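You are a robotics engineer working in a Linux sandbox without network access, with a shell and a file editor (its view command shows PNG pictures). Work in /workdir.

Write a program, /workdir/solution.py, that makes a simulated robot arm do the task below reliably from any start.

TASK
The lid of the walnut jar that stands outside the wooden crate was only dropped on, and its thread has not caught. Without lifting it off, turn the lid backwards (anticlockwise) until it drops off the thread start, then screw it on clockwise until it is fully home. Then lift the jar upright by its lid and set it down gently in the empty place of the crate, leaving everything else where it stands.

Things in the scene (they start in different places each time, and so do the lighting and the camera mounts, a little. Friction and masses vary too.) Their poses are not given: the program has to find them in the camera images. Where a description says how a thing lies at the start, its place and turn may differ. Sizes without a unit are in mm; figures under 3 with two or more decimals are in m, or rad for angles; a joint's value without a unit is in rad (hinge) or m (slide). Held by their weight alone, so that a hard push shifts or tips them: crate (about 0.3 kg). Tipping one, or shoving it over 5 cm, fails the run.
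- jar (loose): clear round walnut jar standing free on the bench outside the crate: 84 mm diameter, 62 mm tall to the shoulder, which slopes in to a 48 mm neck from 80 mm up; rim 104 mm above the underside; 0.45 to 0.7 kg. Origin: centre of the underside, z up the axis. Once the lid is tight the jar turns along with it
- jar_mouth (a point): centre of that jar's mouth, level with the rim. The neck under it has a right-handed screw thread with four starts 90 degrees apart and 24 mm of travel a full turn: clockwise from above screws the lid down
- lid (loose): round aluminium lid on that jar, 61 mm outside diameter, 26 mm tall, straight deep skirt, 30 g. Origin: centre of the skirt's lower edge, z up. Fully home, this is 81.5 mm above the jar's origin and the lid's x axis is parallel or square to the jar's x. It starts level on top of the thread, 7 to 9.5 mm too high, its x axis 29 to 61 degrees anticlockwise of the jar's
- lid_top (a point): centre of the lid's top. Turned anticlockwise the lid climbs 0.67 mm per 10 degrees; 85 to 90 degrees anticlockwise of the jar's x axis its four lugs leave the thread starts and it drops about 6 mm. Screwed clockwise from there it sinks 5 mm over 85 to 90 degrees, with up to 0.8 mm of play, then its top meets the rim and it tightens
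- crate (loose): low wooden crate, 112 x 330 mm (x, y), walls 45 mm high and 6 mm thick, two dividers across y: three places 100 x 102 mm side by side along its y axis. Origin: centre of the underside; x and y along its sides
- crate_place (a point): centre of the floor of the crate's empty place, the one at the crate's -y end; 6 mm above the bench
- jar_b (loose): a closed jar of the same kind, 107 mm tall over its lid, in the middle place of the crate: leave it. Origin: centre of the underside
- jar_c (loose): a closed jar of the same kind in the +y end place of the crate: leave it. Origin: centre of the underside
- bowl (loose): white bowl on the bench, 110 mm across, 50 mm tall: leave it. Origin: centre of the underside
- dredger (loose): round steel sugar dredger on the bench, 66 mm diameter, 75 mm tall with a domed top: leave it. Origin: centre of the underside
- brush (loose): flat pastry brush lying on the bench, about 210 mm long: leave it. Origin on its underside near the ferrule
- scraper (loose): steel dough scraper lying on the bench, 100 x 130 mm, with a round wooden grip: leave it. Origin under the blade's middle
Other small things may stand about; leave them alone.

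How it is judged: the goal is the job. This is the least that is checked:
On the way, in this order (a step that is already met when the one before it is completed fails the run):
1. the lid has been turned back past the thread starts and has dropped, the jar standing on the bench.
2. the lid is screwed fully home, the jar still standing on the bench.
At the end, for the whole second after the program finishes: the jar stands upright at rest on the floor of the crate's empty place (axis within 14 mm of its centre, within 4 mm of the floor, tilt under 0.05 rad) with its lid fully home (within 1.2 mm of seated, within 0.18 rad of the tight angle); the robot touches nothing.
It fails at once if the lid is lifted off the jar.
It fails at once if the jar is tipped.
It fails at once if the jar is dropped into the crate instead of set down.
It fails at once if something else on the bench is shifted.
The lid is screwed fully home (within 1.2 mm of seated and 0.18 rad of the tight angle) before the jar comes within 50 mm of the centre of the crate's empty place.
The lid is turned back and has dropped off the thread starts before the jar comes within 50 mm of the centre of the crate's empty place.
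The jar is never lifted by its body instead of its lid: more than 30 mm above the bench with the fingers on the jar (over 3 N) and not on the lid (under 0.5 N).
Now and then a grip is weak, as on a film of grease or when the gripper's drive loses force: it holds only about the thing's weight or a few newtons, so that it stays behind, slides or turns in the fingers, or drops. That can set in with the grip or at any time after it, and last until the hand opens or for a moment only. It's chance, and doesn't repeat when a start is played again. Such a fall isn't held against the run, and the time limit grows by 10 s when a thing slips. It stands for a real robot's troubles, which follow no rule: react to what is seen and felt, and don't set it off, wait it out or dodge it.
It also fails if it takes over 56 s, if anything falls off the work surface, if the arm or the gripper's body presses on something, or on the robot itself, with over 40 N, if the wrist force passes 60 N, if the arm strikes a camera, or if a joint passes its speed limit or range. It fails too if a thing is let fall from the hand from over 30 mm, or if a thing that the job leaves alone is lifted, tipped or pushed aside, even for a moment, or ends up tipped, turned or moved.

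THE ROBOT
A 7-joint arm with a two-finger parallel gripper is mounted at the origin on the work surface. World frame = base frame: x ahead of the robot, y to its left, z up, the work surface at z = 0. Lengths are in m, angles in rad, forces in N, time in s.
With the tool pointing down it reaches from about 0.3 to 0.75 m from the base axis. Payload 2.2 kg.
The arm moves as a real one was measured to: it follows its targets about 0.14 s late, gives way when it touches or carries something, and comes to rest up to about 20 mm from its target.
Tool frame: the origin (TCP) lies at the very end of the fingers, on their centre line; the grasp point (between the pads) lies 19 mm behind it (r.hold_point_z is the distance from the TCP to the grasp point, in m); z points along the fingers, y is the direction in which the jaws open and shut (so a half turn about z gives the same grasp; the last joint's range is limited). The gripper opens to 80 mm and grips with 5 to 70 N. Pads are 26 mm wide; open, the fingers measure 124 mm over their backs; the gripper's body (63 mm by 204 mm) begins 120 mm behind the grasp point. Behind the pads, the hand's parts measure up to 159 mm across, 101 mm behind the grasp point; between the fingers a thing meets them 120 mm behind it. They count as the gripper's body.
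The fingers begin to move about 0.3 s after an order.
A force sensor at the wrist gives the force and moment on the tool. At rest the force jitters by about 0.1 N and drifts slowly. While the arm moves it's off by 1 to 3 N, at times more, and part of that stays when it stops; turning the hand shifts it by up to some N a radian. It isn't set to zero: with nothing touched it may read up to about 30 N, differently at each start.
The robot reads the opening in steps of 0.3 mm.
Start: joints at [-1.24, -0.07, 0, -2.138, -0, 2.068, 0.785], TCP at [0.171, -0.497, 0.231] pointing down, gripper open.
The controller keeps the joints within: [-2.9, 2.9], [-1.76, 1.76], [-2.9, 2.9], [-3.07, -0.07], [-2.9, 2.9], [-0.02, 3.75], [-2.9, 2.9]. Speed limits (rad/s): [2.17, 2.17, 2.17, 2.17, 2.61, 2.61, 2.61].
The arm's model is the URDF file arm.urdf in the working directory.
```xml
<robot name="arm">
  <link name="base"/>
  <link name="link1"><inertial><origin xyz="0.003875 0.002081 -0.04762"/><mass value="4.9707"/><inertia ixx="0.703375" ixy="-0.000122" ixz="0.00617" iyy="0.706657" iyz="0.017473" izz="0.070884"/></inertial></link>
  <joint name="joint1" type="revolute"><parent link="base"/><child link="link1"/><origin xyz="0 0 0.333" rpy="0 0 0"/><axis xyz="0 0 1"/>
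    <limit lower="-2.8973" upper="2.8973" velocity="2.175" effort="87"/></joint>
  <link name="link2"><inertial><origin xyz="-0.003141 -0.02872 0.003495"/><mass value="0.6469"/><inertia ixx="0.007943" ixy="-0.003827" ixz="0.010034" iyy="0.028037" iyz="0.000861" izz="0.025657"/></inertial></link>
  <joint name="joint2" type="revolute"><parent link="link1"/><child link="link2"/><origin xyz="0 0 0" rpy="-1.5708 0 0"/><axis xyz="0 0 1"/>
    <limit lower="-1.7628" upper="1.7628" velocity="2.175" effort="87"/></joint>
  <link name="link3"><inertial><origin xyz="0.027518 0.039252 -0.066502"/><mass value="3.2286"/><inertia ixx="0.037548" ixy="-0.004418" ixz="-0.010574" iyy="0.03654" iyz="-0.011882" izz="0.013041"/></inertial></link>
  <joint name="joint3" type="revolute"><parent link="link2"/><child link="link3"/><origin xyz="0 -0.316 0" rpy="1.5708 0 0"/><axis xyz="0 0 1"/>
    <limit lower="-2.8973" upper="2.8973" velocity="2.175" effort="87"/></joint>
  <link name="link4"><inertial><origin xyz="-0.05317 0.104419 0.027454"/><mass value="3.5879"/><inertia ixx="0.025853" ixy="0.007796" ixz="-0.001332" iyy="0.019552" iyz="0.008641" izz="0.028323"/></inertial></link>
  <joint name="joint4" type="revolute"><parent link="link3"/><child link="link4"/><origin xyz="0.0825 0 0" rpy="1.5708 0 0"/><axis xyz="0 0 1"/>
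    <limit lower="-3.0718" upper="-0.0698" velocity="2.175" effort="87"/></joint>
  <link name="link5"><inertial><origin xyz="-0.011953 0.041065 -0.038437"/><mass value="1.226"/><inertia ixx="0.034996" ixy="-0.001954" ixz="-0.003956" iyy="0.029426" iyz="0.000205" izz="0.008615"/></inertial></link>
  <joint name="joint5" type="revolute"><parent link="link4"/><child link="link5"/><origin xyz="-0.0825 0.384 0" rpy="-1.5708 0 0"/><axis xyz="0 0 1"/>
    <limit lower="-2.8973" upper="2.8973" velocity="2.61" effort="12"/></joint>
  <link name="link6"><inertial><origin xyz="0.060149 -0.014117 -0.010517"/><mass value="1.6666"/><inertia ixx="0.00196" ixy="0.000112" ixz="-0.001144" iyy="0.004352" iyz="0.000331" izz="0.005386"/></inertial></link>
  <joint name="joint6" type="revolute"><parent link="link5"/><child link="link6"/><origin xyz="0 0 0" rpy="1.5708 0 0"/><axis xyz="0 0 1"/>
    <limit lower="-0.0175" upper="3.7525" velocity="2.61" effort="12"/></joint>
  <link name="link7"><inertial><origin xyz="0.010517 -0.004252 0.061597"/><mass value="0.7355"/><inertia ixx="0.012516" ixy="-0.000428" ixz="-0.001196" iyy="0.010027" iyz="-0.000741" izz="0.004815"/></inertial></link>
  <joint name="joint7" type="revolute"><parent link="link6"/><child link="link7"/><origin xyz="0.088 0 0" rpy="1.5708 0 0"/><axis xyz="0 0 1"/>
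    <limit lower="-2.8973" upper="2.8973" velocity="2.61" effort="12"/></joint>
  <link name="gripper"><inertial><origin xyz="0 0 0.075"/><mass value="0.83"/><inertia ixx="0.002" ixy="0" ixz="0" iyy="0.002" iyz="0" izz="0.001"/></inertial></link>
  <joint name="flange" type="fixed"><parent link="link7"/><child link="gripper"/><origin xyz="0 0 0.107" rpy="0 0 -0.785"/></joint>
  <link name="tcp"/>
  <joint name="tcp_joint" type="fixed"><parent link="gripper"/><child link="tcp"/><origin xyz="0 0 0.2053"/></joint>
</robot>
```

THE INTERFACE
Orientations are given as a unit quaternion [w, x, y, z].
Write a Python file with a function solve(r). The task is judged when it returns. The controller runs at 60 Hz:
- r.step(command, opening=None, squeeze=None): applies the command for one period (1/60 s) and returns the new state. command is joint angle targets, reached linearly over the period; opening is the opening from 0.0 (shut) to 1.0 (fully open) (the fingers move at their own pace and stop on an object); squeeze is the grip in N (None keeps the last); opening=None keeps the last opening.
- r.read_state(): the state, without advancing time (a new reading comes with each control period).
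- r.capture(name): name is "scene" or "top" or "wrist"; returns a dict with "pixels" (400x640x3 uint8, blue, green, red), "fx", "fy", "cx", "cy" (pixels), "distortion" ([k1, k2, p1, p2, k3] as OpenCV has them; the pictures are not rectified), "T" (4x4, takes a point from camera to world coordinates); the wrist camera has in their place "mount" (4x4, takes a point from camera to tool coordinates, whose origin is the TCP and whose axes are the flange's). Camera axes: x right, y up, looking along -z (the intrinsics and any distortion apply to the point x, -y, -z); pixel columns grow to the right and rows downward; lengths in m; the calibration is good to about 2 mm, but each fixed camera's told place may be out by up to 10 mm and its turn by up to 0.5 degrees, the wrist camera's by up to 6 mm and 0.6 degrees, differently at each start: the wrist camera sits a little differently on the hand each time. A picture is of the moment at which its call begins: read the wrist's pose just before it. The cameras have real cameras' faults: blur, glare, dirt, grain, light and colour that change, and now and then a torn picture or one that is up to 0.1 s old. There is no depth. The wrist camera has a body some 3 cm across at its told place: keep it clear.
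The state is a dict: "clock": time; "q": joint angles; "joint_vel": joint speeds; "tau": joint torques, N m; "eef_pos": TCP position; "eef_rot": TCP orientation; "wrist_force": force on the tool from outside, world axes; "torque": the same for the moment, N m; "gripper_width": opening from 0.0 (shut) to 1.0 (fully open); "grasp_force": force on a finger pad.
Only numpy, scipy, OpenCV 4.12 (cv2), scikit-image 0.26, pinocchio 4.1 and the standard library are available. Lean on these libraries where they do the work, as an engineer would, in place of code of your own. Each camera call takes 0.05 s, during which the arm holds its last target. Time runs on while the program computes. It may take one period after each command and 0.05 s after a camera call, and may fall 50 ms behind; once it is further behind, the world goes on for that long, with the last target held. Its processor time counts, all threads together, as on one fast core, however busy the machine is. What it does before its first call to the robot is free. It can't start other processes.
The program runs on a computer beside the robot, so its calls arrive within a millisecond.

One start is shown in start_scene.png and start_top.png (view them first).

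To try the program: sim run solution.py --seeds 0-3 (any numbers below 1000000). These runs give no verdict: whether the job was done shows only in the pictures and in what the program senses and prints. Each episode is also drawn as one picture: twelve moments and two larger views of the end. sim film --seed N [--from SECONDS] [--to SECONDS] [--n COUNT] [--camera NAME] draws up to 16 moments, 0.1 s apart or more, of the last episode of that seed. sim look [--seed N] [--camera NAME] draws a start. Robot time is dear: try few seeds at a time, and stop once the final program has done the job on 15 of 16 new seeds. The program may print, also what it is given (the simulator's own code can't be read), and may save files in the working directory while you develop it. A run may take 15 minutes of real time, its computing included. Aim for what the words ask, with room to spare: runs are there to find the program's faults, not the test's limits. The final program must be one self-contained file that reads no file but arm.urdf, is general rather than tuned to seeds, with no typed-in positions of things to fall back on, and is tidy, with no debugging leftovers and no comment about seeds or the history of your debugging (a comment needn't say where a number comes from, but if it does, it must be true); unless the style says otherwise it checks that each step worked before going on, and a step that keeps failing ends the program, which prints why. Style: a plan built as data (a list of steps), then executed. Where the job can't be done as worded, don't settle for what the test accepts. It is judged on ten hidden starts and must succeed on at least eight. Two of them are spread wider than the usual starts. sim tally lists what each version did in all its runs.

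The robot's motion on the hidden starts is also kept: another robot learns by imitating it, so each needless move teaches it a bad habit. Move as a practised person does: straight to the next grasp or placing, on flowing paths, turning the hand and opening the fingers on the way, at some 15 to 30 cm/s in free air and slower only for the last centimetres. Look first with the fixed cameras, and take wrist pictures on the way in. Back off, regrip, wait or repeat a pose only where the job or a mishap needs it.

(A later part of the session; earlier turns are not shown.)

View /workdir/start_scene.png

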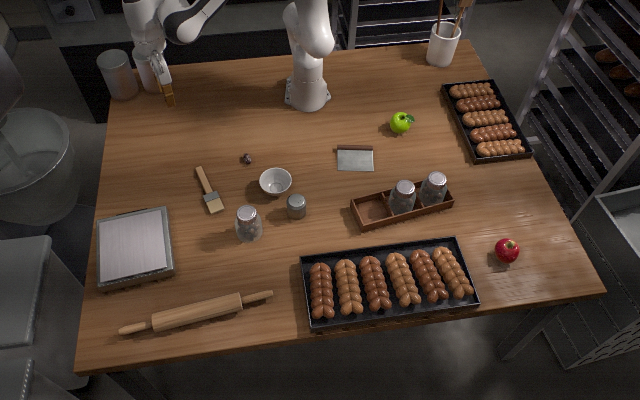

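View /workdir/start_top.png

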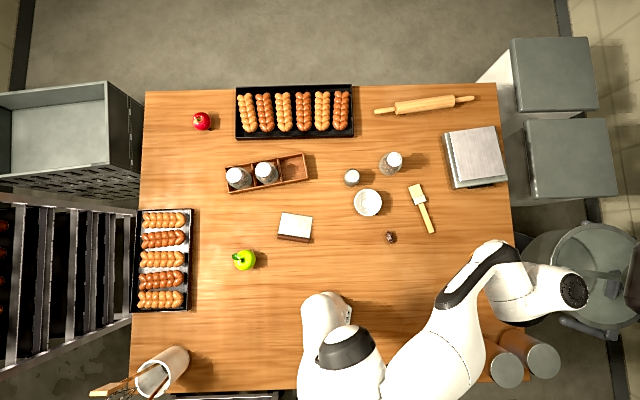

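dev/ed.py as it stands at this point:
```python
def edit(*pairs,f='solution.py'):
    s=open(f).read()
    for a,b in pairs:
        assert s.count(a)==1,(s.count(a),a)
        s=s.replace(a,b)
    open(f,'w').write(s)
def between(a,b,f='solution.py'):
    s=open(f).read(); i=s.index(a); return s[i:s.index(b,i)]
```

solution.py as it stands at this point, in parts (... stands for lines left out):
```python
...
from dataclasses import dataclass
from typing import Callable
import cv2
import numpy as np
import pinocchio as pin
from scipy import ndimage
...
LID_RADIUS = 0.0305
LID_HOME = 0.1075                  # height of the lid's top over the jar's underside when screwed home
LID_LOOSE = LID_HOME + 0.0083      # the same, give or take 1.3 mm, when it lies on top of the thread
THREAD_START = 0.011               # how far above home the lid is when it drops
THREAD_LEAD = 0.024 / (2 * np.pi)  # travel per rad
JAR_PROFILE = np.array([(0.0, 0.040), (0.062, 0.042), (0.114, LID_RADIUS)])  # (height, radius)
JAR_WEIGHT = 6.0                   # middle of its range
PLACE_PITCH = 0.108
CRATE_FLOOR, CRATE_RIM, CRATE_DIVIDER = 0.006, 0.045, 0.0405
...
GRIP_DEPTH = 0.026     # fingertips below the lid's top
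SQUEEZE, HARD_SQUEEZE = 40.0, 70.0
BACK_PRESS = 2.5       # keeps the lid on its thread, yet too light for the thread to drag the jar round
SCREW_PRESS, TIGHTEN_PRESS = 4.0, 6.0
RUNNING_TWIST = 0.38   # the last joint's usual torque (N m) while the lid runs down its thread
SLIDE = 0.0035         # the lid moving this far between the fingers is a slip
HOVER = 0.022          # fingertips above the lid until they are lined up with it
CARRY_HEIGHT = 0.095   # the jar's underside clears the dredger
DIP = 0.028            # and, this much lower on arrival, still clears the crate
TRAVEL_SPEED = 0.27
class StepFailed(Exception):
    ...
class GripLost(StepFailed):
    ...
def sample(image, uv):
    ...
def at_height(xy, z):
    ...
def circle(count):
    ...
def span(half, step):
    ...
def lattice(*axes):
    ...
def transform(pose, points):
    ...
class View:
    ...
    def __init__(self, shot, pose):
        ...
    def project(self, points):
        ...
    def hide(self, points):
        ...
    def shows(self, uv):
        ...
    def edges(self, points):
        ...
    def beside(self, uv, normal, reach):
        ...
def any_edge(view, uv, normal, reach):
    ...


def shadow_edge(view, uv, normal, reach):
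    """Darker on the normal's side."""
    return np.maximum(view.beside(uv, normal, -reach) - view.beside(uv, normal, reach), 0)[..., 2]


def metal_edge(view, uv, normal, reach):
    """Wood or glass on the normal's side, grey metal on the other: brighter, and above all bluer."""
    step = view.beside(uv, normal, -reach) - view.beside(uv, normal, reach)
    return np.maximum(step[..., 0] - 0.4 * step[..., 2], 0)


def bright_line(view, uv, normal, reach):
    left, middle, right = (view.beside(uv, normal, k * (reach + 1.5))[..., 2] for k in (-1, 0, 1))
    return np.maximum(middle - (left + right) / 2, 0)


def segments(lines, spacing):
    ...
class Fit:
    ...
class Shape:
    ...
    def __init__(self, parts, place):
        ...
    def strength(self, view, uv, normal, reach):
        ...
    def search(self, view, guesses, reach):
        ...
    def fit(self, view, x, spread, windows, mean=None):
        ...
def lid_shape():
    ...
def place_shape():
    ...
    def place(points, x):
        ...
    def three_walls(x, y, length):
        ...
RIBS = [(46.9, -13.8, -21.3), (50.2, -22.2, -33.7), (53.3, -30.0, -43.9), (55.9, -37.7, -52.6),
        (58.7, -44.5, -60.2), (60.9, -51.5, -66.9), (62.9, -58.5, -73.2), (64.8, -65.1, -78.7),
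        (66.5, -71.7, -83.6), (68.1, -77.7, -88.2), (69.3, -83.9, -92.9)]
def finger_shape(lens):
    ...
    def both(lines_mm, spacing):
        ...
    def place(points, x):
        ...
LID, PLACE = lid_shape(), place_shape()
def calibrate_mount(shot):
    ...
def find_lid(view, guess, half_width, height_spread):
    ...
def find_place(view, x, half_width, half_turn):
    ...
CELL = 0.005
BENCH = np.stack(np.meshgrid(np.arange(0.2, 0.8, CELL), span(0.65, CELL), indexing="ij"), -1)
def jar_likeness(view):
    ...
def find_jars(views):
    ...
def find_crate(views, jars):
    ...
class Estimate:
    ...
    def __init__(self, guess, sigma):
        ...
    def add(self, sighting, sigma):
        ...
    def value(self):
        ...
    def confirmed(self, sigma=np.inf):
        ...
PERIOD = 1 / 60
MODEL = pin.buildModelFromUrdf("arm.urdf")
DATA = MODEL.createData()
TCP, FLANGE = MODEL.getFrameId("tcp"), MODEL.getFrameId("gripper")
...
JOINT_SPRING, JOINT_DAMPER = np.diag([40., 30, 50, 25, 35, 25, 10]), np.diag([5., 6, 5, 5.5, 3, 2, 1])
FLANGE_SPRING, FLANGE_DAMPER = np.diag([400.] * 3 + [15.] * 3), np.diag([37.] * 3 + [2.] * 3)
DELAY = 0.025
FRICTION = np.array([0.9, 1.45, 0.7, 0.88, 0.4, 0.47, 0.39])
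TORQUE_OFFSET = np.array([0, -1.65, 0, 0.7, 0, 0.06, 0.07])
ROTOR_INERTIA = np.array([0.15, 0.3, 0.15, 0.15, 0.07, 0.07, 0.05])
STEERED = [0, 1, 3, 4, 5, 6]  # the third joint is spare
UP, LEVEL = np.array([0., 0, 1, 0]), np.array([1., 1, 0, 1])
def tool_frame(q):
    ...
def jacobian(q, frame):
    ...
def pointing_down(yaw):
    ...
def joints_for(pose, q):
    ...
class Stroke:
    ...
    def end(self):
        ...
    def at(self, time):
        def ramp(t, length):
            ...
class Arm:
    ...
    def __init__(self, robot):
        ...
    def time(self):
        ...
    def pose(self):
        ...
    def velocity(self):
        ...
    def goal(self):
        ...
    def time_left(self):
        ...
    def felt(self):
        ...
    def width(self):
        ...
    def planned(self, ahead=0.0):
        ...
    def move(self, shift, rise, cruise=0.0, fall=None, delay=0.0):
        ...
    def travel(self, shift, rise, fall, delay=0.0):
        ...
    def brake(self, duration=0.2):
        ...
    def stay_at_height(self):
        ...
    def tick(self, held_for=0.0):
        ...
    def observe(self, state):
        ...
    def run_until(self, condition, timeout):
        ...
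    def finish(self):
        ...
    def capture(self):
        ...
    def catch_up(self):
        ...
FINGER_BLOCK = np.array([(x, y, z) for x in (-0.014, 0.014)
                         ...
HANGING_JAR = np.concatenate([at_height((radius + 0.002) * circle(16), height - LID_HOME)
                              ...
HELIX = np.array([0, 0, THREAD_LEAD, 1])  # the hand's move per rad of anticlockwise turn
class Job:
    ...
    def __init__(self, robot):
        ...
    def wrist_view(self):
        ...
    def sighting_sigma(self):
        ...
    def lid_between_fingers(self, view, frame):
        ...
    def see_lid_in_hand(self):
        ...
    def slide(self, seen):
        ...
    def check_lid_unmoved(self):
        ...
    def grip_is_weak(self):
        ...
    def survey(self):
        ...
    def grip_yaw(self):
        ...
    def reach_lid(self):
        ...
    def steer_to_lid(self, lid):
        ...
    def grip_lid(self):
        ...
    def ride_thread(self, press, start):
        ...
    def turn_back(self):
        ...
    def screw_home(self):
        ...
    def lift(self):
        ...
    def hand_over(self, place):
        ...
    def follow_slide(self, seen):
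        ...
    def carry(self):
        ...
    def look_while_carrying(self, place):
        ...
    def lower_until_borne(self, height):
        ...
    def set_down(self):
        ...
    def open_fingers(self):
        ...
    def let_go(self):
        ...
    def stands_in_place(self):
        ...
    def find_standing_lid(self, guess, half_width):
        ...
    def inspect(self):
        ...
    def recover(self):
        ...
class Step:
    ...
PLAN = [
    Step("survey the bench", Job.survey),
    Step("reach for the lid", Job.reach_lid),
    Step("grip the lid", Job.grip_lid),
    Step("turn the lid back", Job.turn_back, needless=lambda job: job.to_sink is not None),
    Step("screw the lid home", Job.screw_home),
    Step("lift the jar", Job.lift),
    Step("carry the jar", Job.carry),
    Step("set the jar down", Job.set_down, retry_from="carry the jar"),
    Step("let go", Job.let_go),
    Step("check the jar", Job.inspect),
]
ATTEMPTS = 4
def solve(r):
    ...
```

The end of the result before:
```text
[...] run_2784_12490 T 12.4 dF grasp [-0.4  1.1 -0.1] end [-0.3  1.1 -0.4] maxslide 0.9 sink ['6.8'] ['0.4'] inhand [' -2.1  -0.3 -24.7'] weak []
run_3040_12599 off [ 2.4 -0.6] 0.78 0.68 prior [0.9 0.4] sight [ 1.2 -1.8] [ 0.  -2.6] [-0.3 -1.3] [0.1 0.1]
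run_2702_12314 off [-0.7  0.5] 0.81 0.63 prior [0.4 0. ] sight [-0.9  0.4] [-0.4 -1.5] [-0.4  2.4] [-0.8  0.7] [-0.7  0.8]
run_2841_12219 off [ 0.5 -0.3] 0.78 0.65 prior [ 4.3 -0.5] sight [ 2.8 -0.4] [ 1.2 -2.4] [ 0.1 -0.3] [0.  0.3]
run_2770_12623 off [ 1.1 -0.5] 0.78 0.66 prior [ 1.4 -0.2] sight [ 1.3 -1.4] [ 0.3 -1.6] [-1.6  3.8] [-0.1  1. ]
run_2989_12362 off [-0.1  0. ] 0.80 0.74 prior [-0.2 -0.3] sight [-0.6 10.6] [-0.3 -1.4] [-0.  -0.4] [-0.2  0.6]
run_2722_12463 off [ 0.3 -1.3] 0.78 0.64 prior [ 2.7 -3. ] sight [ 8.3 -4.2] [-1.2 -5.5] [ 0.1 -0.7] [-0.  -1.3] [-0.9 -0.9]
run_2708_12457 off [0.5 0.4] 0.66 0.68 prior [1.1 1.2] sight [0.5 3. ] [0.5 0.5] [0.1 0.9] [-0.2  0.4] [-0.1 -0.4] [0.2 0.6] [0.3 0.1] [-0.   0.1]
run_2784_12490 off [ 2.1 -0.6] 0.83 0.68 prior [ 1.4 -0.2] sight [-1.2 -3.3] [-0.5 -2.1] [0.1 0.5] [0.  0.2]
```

```bash
cd /workdir; cat > dev/a12.py <<'E'
import pickle,glob,sys,os,numpy as np,re,cv2
sys.path.insert(0,'.'); sys.dont_write_bytecode=True
import solution as S
np.set_printoptions(precision=1,suppress=True,linewidth=200)
def held(d):
    for c,st,p in d['pics']:
        if c=='wrist' and st['grasp_force']>30:
            T=S.tool_frame(st['q']); v=S.View(p,T@d['mount'])
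            for side in (1,-1): v.hide(S.transform(T,(S.FINGER_BLOCK+(0,st['gripper_width']*.04,0))*(1,side,1)))
            yield v,T,p
class J: lid_in_hand=np.array([0,0,-.025])
if __name__=='__main__':
  ims=[]
  for n in ('3040_12599','2784_12490','2722_12463','2770_12623'):
    d=pickle.load(open('data/run_%s.pkl'%n,'rb')); H=list(held(d))
    for v,T,p in H[:3]+H[-1:]:
        x=S.Job.lid_between_fingers(J,v,T); uv=v.project(S.LID.points[0]+S.transform(T,x)); c=(uv.mean(0)-78).astype(int)
        im=p['pixels'][c[1]:c[1]+156,c[0]:c[0]+156].astype('f'); im=cv2.resize((im/np.percentile(im,99)*255).clip(0,255).astype('uint8'),None,fx=3,fy=3,interpolation=cv2.INTER_CUBIC)
        for q,s in zip((uv-c)*3+1,v.shows(uv)): cv2.circle(im,tuple(map(int,q)),1,(0,255,0) if s else (0,0,255),-1)
        cv2.putText(im,str(x*1e3),(5,15),0,.5,(0,255,255)); ims.append(im)
  cv2.imwrite('dev/x.png',np.vstack([np.hstack(ims[i:i+4]) for i in range(0,len(ims),4)]))
E
python3 dev/a12.py
```

View /workdir/dev/x.png

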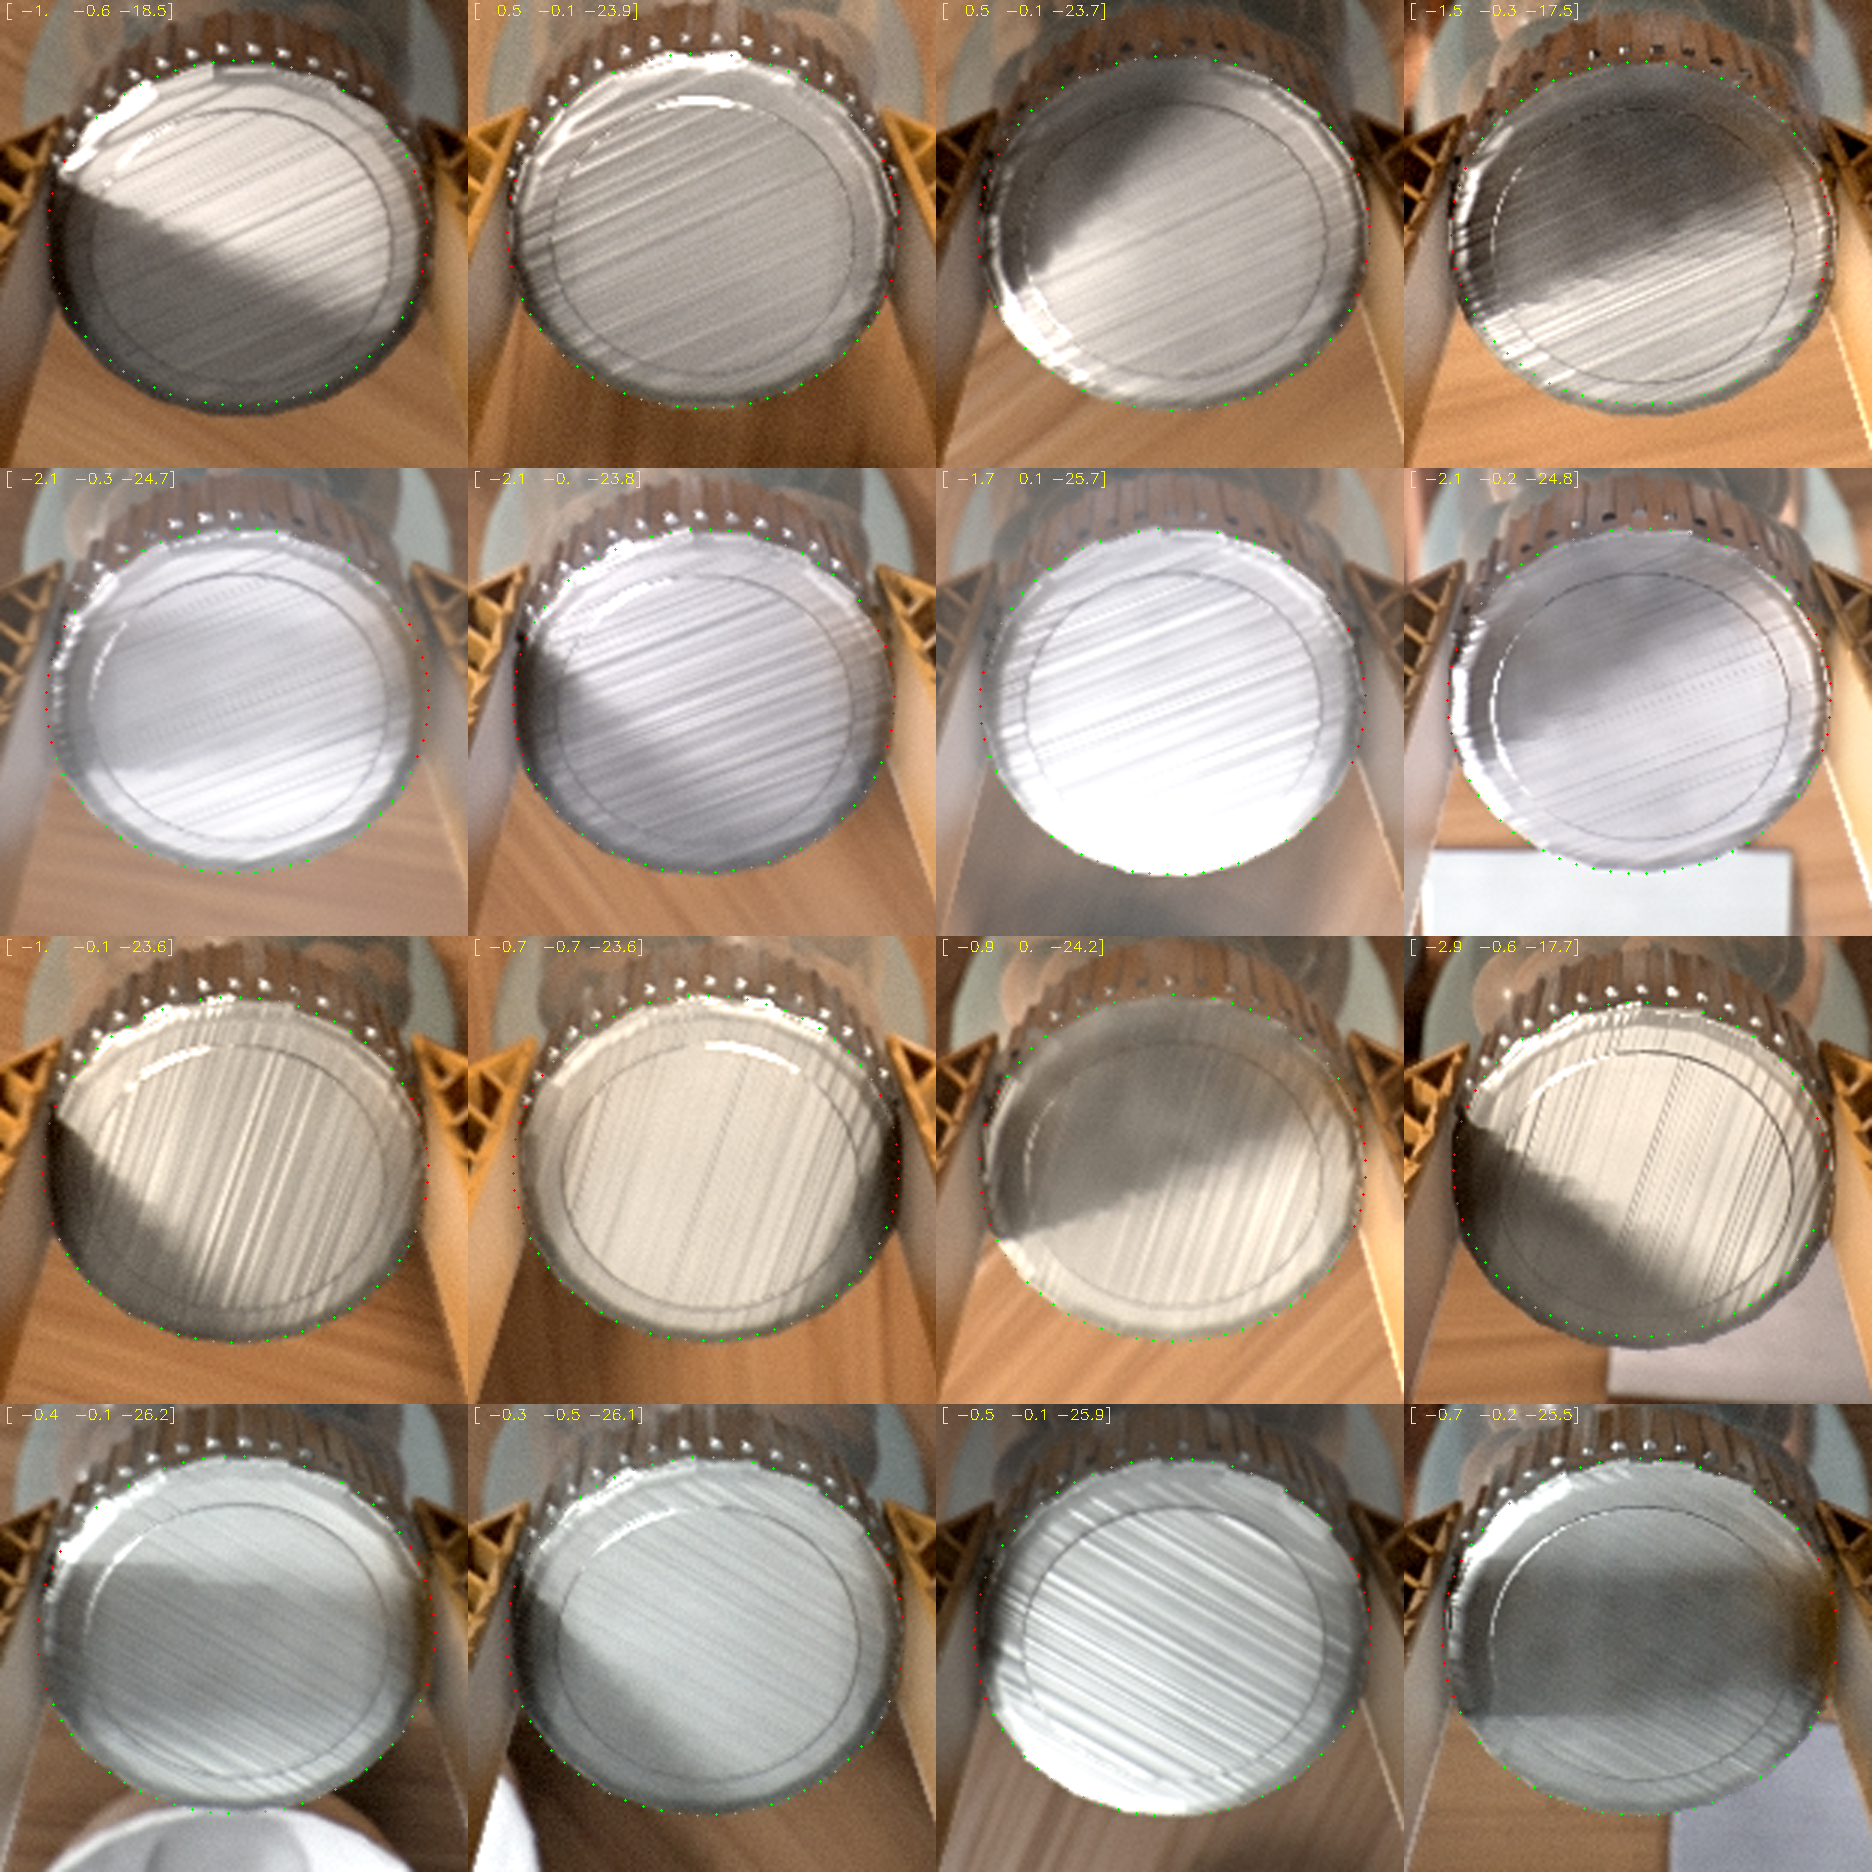

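```bash
cd /workdir; cat > dev/a13.py <<'E'
from a12 import *
fs=[f for f in sorted(glob.glob('data/run_*'),key=os.path.getmtime)]
D=[pickle.load(open(f,'rb')) for f in fs]
D=[d for d in D if not any('FAIL' in e or 'CASE' in e for e in d['ev']) and '-1.9]' not in d['ev'][-1]]
H=[list(held(d)) for d in D]; print(len(D),sum(map(len,H)))
def mk(fn):
    def k(view,uv,n,reach): return fn(view.beside(uv,n,-reach)-view.beside(uv,n,reach))
    return k
P=lambda x:np.maximum(x,0)
C={'old':lambda s:P(s[...,0]-.4*s[...,2]),'B-.7R':lambda s:P(s[...,0]-.7*s[...,2]),'B-R':lambda s:P(s[...,0]-s[...,2]),
'B-R+.25B+':lambda s:P(s[...,0]-s[...,2])+.25*P(s[...,0]),'B-R+.25|G|':lambda s:P(s[...,0]-s[...,2])+.25*abs(s[...,1]),'B-R+.15|G|':lambda s:P(s[...,0]-s[...,2])+.15*abs(s[...,1]),'B-R+.4|G|':lambda s:P(s[...,0]-s[...,2])+.4*abs(s[...,1])}
for name,fn in C.items():
    S.LID.kinds=[mk(fn)]; sl=[];zs=[];miss=0;ap=[];sup=[];fin=[]
    for d,h in zip(D,H):
        X=[S.Job.lid_between_fingers(J,v,T) for v,T,_ in h]; miss+=sum(x is None for x in X); X=np.array([x for x in X if x is not None]); L=d['mount'][:3,3]
        z=(X[:,2]-L[2])*(X[0,0]-L[0])/(X[:,0]-L[0]); sl+=list(z[1:]-z[0]); zs.append(X[2,2]*-1+h[2][1][2,3]-S.LID_HOME)
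        g=S.transform(h[0][1],X[0])
        W=[(st,p) for c,st,p in d['pics'][3:] if st['gripper_width']>.99]
        for st,p in W[:-1]:
            f=S.find_lid(S.View(p,S.tool_frame(st['q'])@d['mount']),np.r_[g[:2]+[.011,-.007],S.LID_LOOSE],.03,.004); sup.append(f.support)
        ap.append(f.x[:2]-g[:2])
        st,p=W[-1]; T=S.tool_frame(st['q']); fin.append(S.find_lid(S.View(p,T@d['mount']),np.r_[T[:2,3],.1135],.015,.01).x[2]-.1135)
    print('%-11s'%name,'miss',miss,'slide sd %.2f max %.1f'%(np.std(sl)*1e3,np.abs(sl).max()*1e3),'home z %.1f sd %.1f'%(np.mean(zs)*1e3,np.std(zs)*1e3),'final z %.1f sd %.1f'%(np.mean(fin)*1e3,np.std(fin)*1e3),'approach',np.mean(ap,0)*1e3,np.abs(ap).max(0)*1e3,'support pct',np.percentile(sup,[5,25,50])*100)
E
python3 dev/a13.py
```

```text
15 125
old         miss 7 slide sd 1.01 max 2.5 home z -1.1 sd 2.0 final z 1.1 sd 0.6 approach [ 0.3 -0.3] [2.9 2.1] support pct [43.8 52.7 67.2]
B-.7R       miss 7 slide sd 0.47 max 2.4 home z -0.5 sd 0.6 final z 1.3 sd 0.7 approach [ 0.3 -0.2] [2.9 1.2] support pct [43.4 48.4 71.9]
B-R         miss 6 slide sd 0.55 max 3.2 home z -0.1 sd 0.7 final z 2.1 sd 1.0 approach [2.4 0.9] [25.6 12.7] support pct [32.4 44.9 56.2]
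B-R+.25B+   miss 7 slide sd 0.40 max 2.5 home z -0.4 sd 0.6 final z 1.4 sd 0.8 approach [ 0.3 -0.2] [3.  1.3] support pct [42.2 50.  73.4]
B-R+.25|G|  miss 4 slide sd 0.26 max 0.6 home z -0.4 sd 0.6 final z 1.3 sd 0.8 approach [ 0.4 -0.2] [2.9 1.2] support pct [41.8 50.  71.9]
B-R+.15|G|  miss 5 slide sd 0.29 max 0.7 home z -0.3 sd 0.6 final z 1.4 sd 0.8 approach [ 0.4 -0.2] [2.9 1.1] support pct [39.8 49.6 70.3]
B-R+.4|G|   miss 3 slide sd 0.34 max 2.3 home z -0.5 sd 0.5 final z 1.2 sd 0.8 approach [ 0.3 -0.2] [2.8 1.2] support pct [43.  50.  72.7]
```

```bash
cd /workdir; python3 -B - <<'E'
import sys; sys.path.insert(0,'dev')
from ed import *
edit((between('def metal_edge','def bright_line'),'''def metal_edge(view, uv, normal, reach):
    """Wood or glass on the normal's side, grey metal on the other: bluer, in light or in shade."""
    blue, green, red = np.moveaxis(view.beside(uv, normal, -reach) - view.beside(uv, normal, reach), -1, 0)
    return np.maximum(blue - red, 0) + 0.25 * np.abs(green)


'''))
E
cat > dev/a14.py <<'E'
from a12 import *
fs=[f for f in sorted(glob.glob('data/run_*'),key=os.path.getmtime)]
sup=[]; _f=S.Shape.fit
def fit(self,*a,**k):
    o=_f(self,*a,**k); sup.append(o.support); return o
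S.Shape.fit=fit
for f in fs:
    d=pickle.load(open(f,'rb')); h=list(held(d)); sup.clear()
    X=[S.Job.lid_between_fingers(J,v,T) for v,T,_ in h]; s=np.array(sup)*100; g=S.transform(h[0][1],X[0]); o=[]
    for c,st,p in d['pics'][3:]:
        if st['gripper_width']<.99: break
        F=S.find_lid(S.View(p,S.tool_frame(st['q'])@d['mount']),np.r_[g[:2]+[.011,-.007],S.LID_LOOSE],.03,.004); o.append((F.x-g)*1e3)
    V=[S.View(p,p['T']) for c,st,p in d['pics'][:2]]; jars=S.find_jars(V); cr,pl=S.find_crate(V,jars); fr=[j for i,j in enumerate(jars) if i not in cr]
    print(f[9:-4],'held',s.astype(int)[:8],X[0]*1e3,'app',*o[-2:],'| survey',cr,'%.2f %.2f'%(fr[0][0],fr[1][0]),(fr[0][1].mean(0)-g[:2])*1e3)
E
python3 dev/a14.py
```

```text
2717_12167 held [78 82 95 95 86 73 73] [ -0.7  -0.4 -23.1] app [ 0.9 -0.1  3. ] [ 0.6 -0.5  1.5] | survey (2, 1) 1.99 1.00 [ 2.5 -3.5]
2951_12351 held [88 91 86 91 88 91 89 84] [  0.2  -0.4 -24.6] app [-0.5 -1.  -4.1] [ 0.6 -0.9  0.6] | survey (1, 2) 1.89 1.08 [1.4 4.2]
2777_12539 held [ 91  91 100  91  87  88  93] [ -0.2  -0.  -25.3] app [ 0.5 -0.3  1.9] [ 0.2 -0.3  0.9] | survey (1, 2) 1.80 1.19 [ 7.5 -7.4]
2596_12257 held [ 95  86  97 100  80  95  91] [ -0.5  -0.2 -24.6] app [ 0.8 -0.2  2.2] [ 0.4 -0.4 -2.3] | survey (1, 2) 1.94 1.31 [-5.4  2.3]
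2744_12378 held [91 84 91 86 36 65 80] [ -0.4  -0.2 -23.2] app [0.7 0.1 2.2] [ 0.3 -0.2  0.8] | survey (2, 1) 1.99 1.18 [0. 5.]
2870_12521 held [ 91  87  95 100  97  88  93] [ -0.7  -0.2 -23.6] app [ 0.5 -0.2  1.8] [ 0.4 -0.4 -2.2] | survey (1, 2) 1.88 1.00 [-8.9 -5.4]
3018_12485 held [88 86 88 95 86 93 86] [ -0.1  -0.1 -24.9] app [ 0.5 -0.1  1.7] [-0.2 -0.4 -2.9] | survey (1, 2) 1.95 1.21 [4.5 4.6]
2840_12222 held [95 82 95 95 84 82 86 84] [ -0.3   0.1 -23.7] app [0.2 0.1 2. ] [ 0.2 -0.   1.2] | survey (1, 2) 1.91 1.38 [3.4 2.4]
2770_12219 held [95 89 86 89 88 80 69 69] [ -0.1  -0.1 -23.7] app [ 0.2 -0.1  1.1] [ 0.2 -0.1  1. ] | survey (1, 2) 1.88 1.10 [0.8 3.8]
3055_12540 held [ 93  93  91 100 100  66  73  93] [ -0.3  -0.5 -24.4] app [ 0.5 -0.6  2.3] [ 0.1 -0.9  0.8] | survey (1, 2) 1.99 1.06 [ 2.6 -6.2]
2757_12162 held [91 80 97 89 89 91 93 82] [  0.9   0.2 -24.7] app [0.4 0.2 2.6] [-1.4 -0.3 -5.3] | survey (1, 2) 1.88 1.08 [0.5 7. ]
2932_12383 held [93 90 88 90 93 75 97 97] [ -0.3  -0.3 -24.1] app [2.  0.6 5.5] [ 0.6 -0.2  1.7] | survey (1, 2) 1.84 1.02 [-11.6  -0. ]
2813_12375 held [91 84 91 93] [ -1.4  -0.3 -24.3] app [1.2 0.1 3.5] [ 0.5 -0.6  1.1] | survey (1, 2) 1.99 1.22 [-4.2 -2.1]
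2816_12471 held [75 95 93 89 97 84 89 76] [ -0.2   0.1 -25.1] app [-0.2  0.2  1.2] [-0.3 -0.1  0.2] | survey (1, 2) 1.91 1.23 [-3.1 -5.6]
3040_12599 held [95 93 95 95 93 97 95 91] [  0.3  -0.3 -22.9] app [ 0.3 -0.   1. ] [ 0.4 -0.2  0.6] | survey (2, 3) 1.81 1.37 [7.  5.3]
2702_12314 held [86 91 97 95 84 76 74 86] [ -0.7  -0.2 -24.4] app [ 1.   0.7 -0.8] [ 0.1 -0.   0.5] | survey (1, 2) 1.94 1.22 [-8.3  0. ]
2841_12219 held [97 95 95 97 73 80 91 89] [ -1.2  -0.3 -26.2] app [1.2 0.  3. ] [ 0.3 -0.3  1. ] | survey (1, 2) 1.90 1.04 [-0.5 -0.3]
2770_12623 held [ 86  86  97 100  82  73  77  84] [ -0.2  -0.1 -26.4] app [0.4 0.2 2.4] [-0.4 -0.   0. ] | survey (1, 2) 1.89 1.23 [ 4.  -4.6]
2989_12362 held [86 84 76 65 72 74 84 86] [ -0.4  -0.1 -23.8] app [0.3 0.2 1.8] [-0.1 -0.   0.5] | survey (1, 2) 1.95 1.22 [-0.9  3.9]
2722_12463 held [89 82 93 86 97 91 89 89] [ -0.9   0.  -23.7] app [0.7 0.2 2.5] [ 0.2 -0.1 -3. ] | survey (1, 2) 1.93 1.01 [-6.5  0.3]
2708_12457 held [93 82 70 71 67 65 60 52] [ -1.9  -0.2 -23.2] app [0.7 0.1 2.2] [2.9 1.2 1.1] | survey (1, 2) 1.71 1.16 [1.  7.2]
2784_12490 held [97 91 97 97 93 87 89 91] [ -2.   -0.2 -24.6] app [ 1.6 -0.1 -1.3] [ 0.4 -0.9 -3.2] | survey (2, 1) 1.99 1.04 [10.  -1.3]
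```

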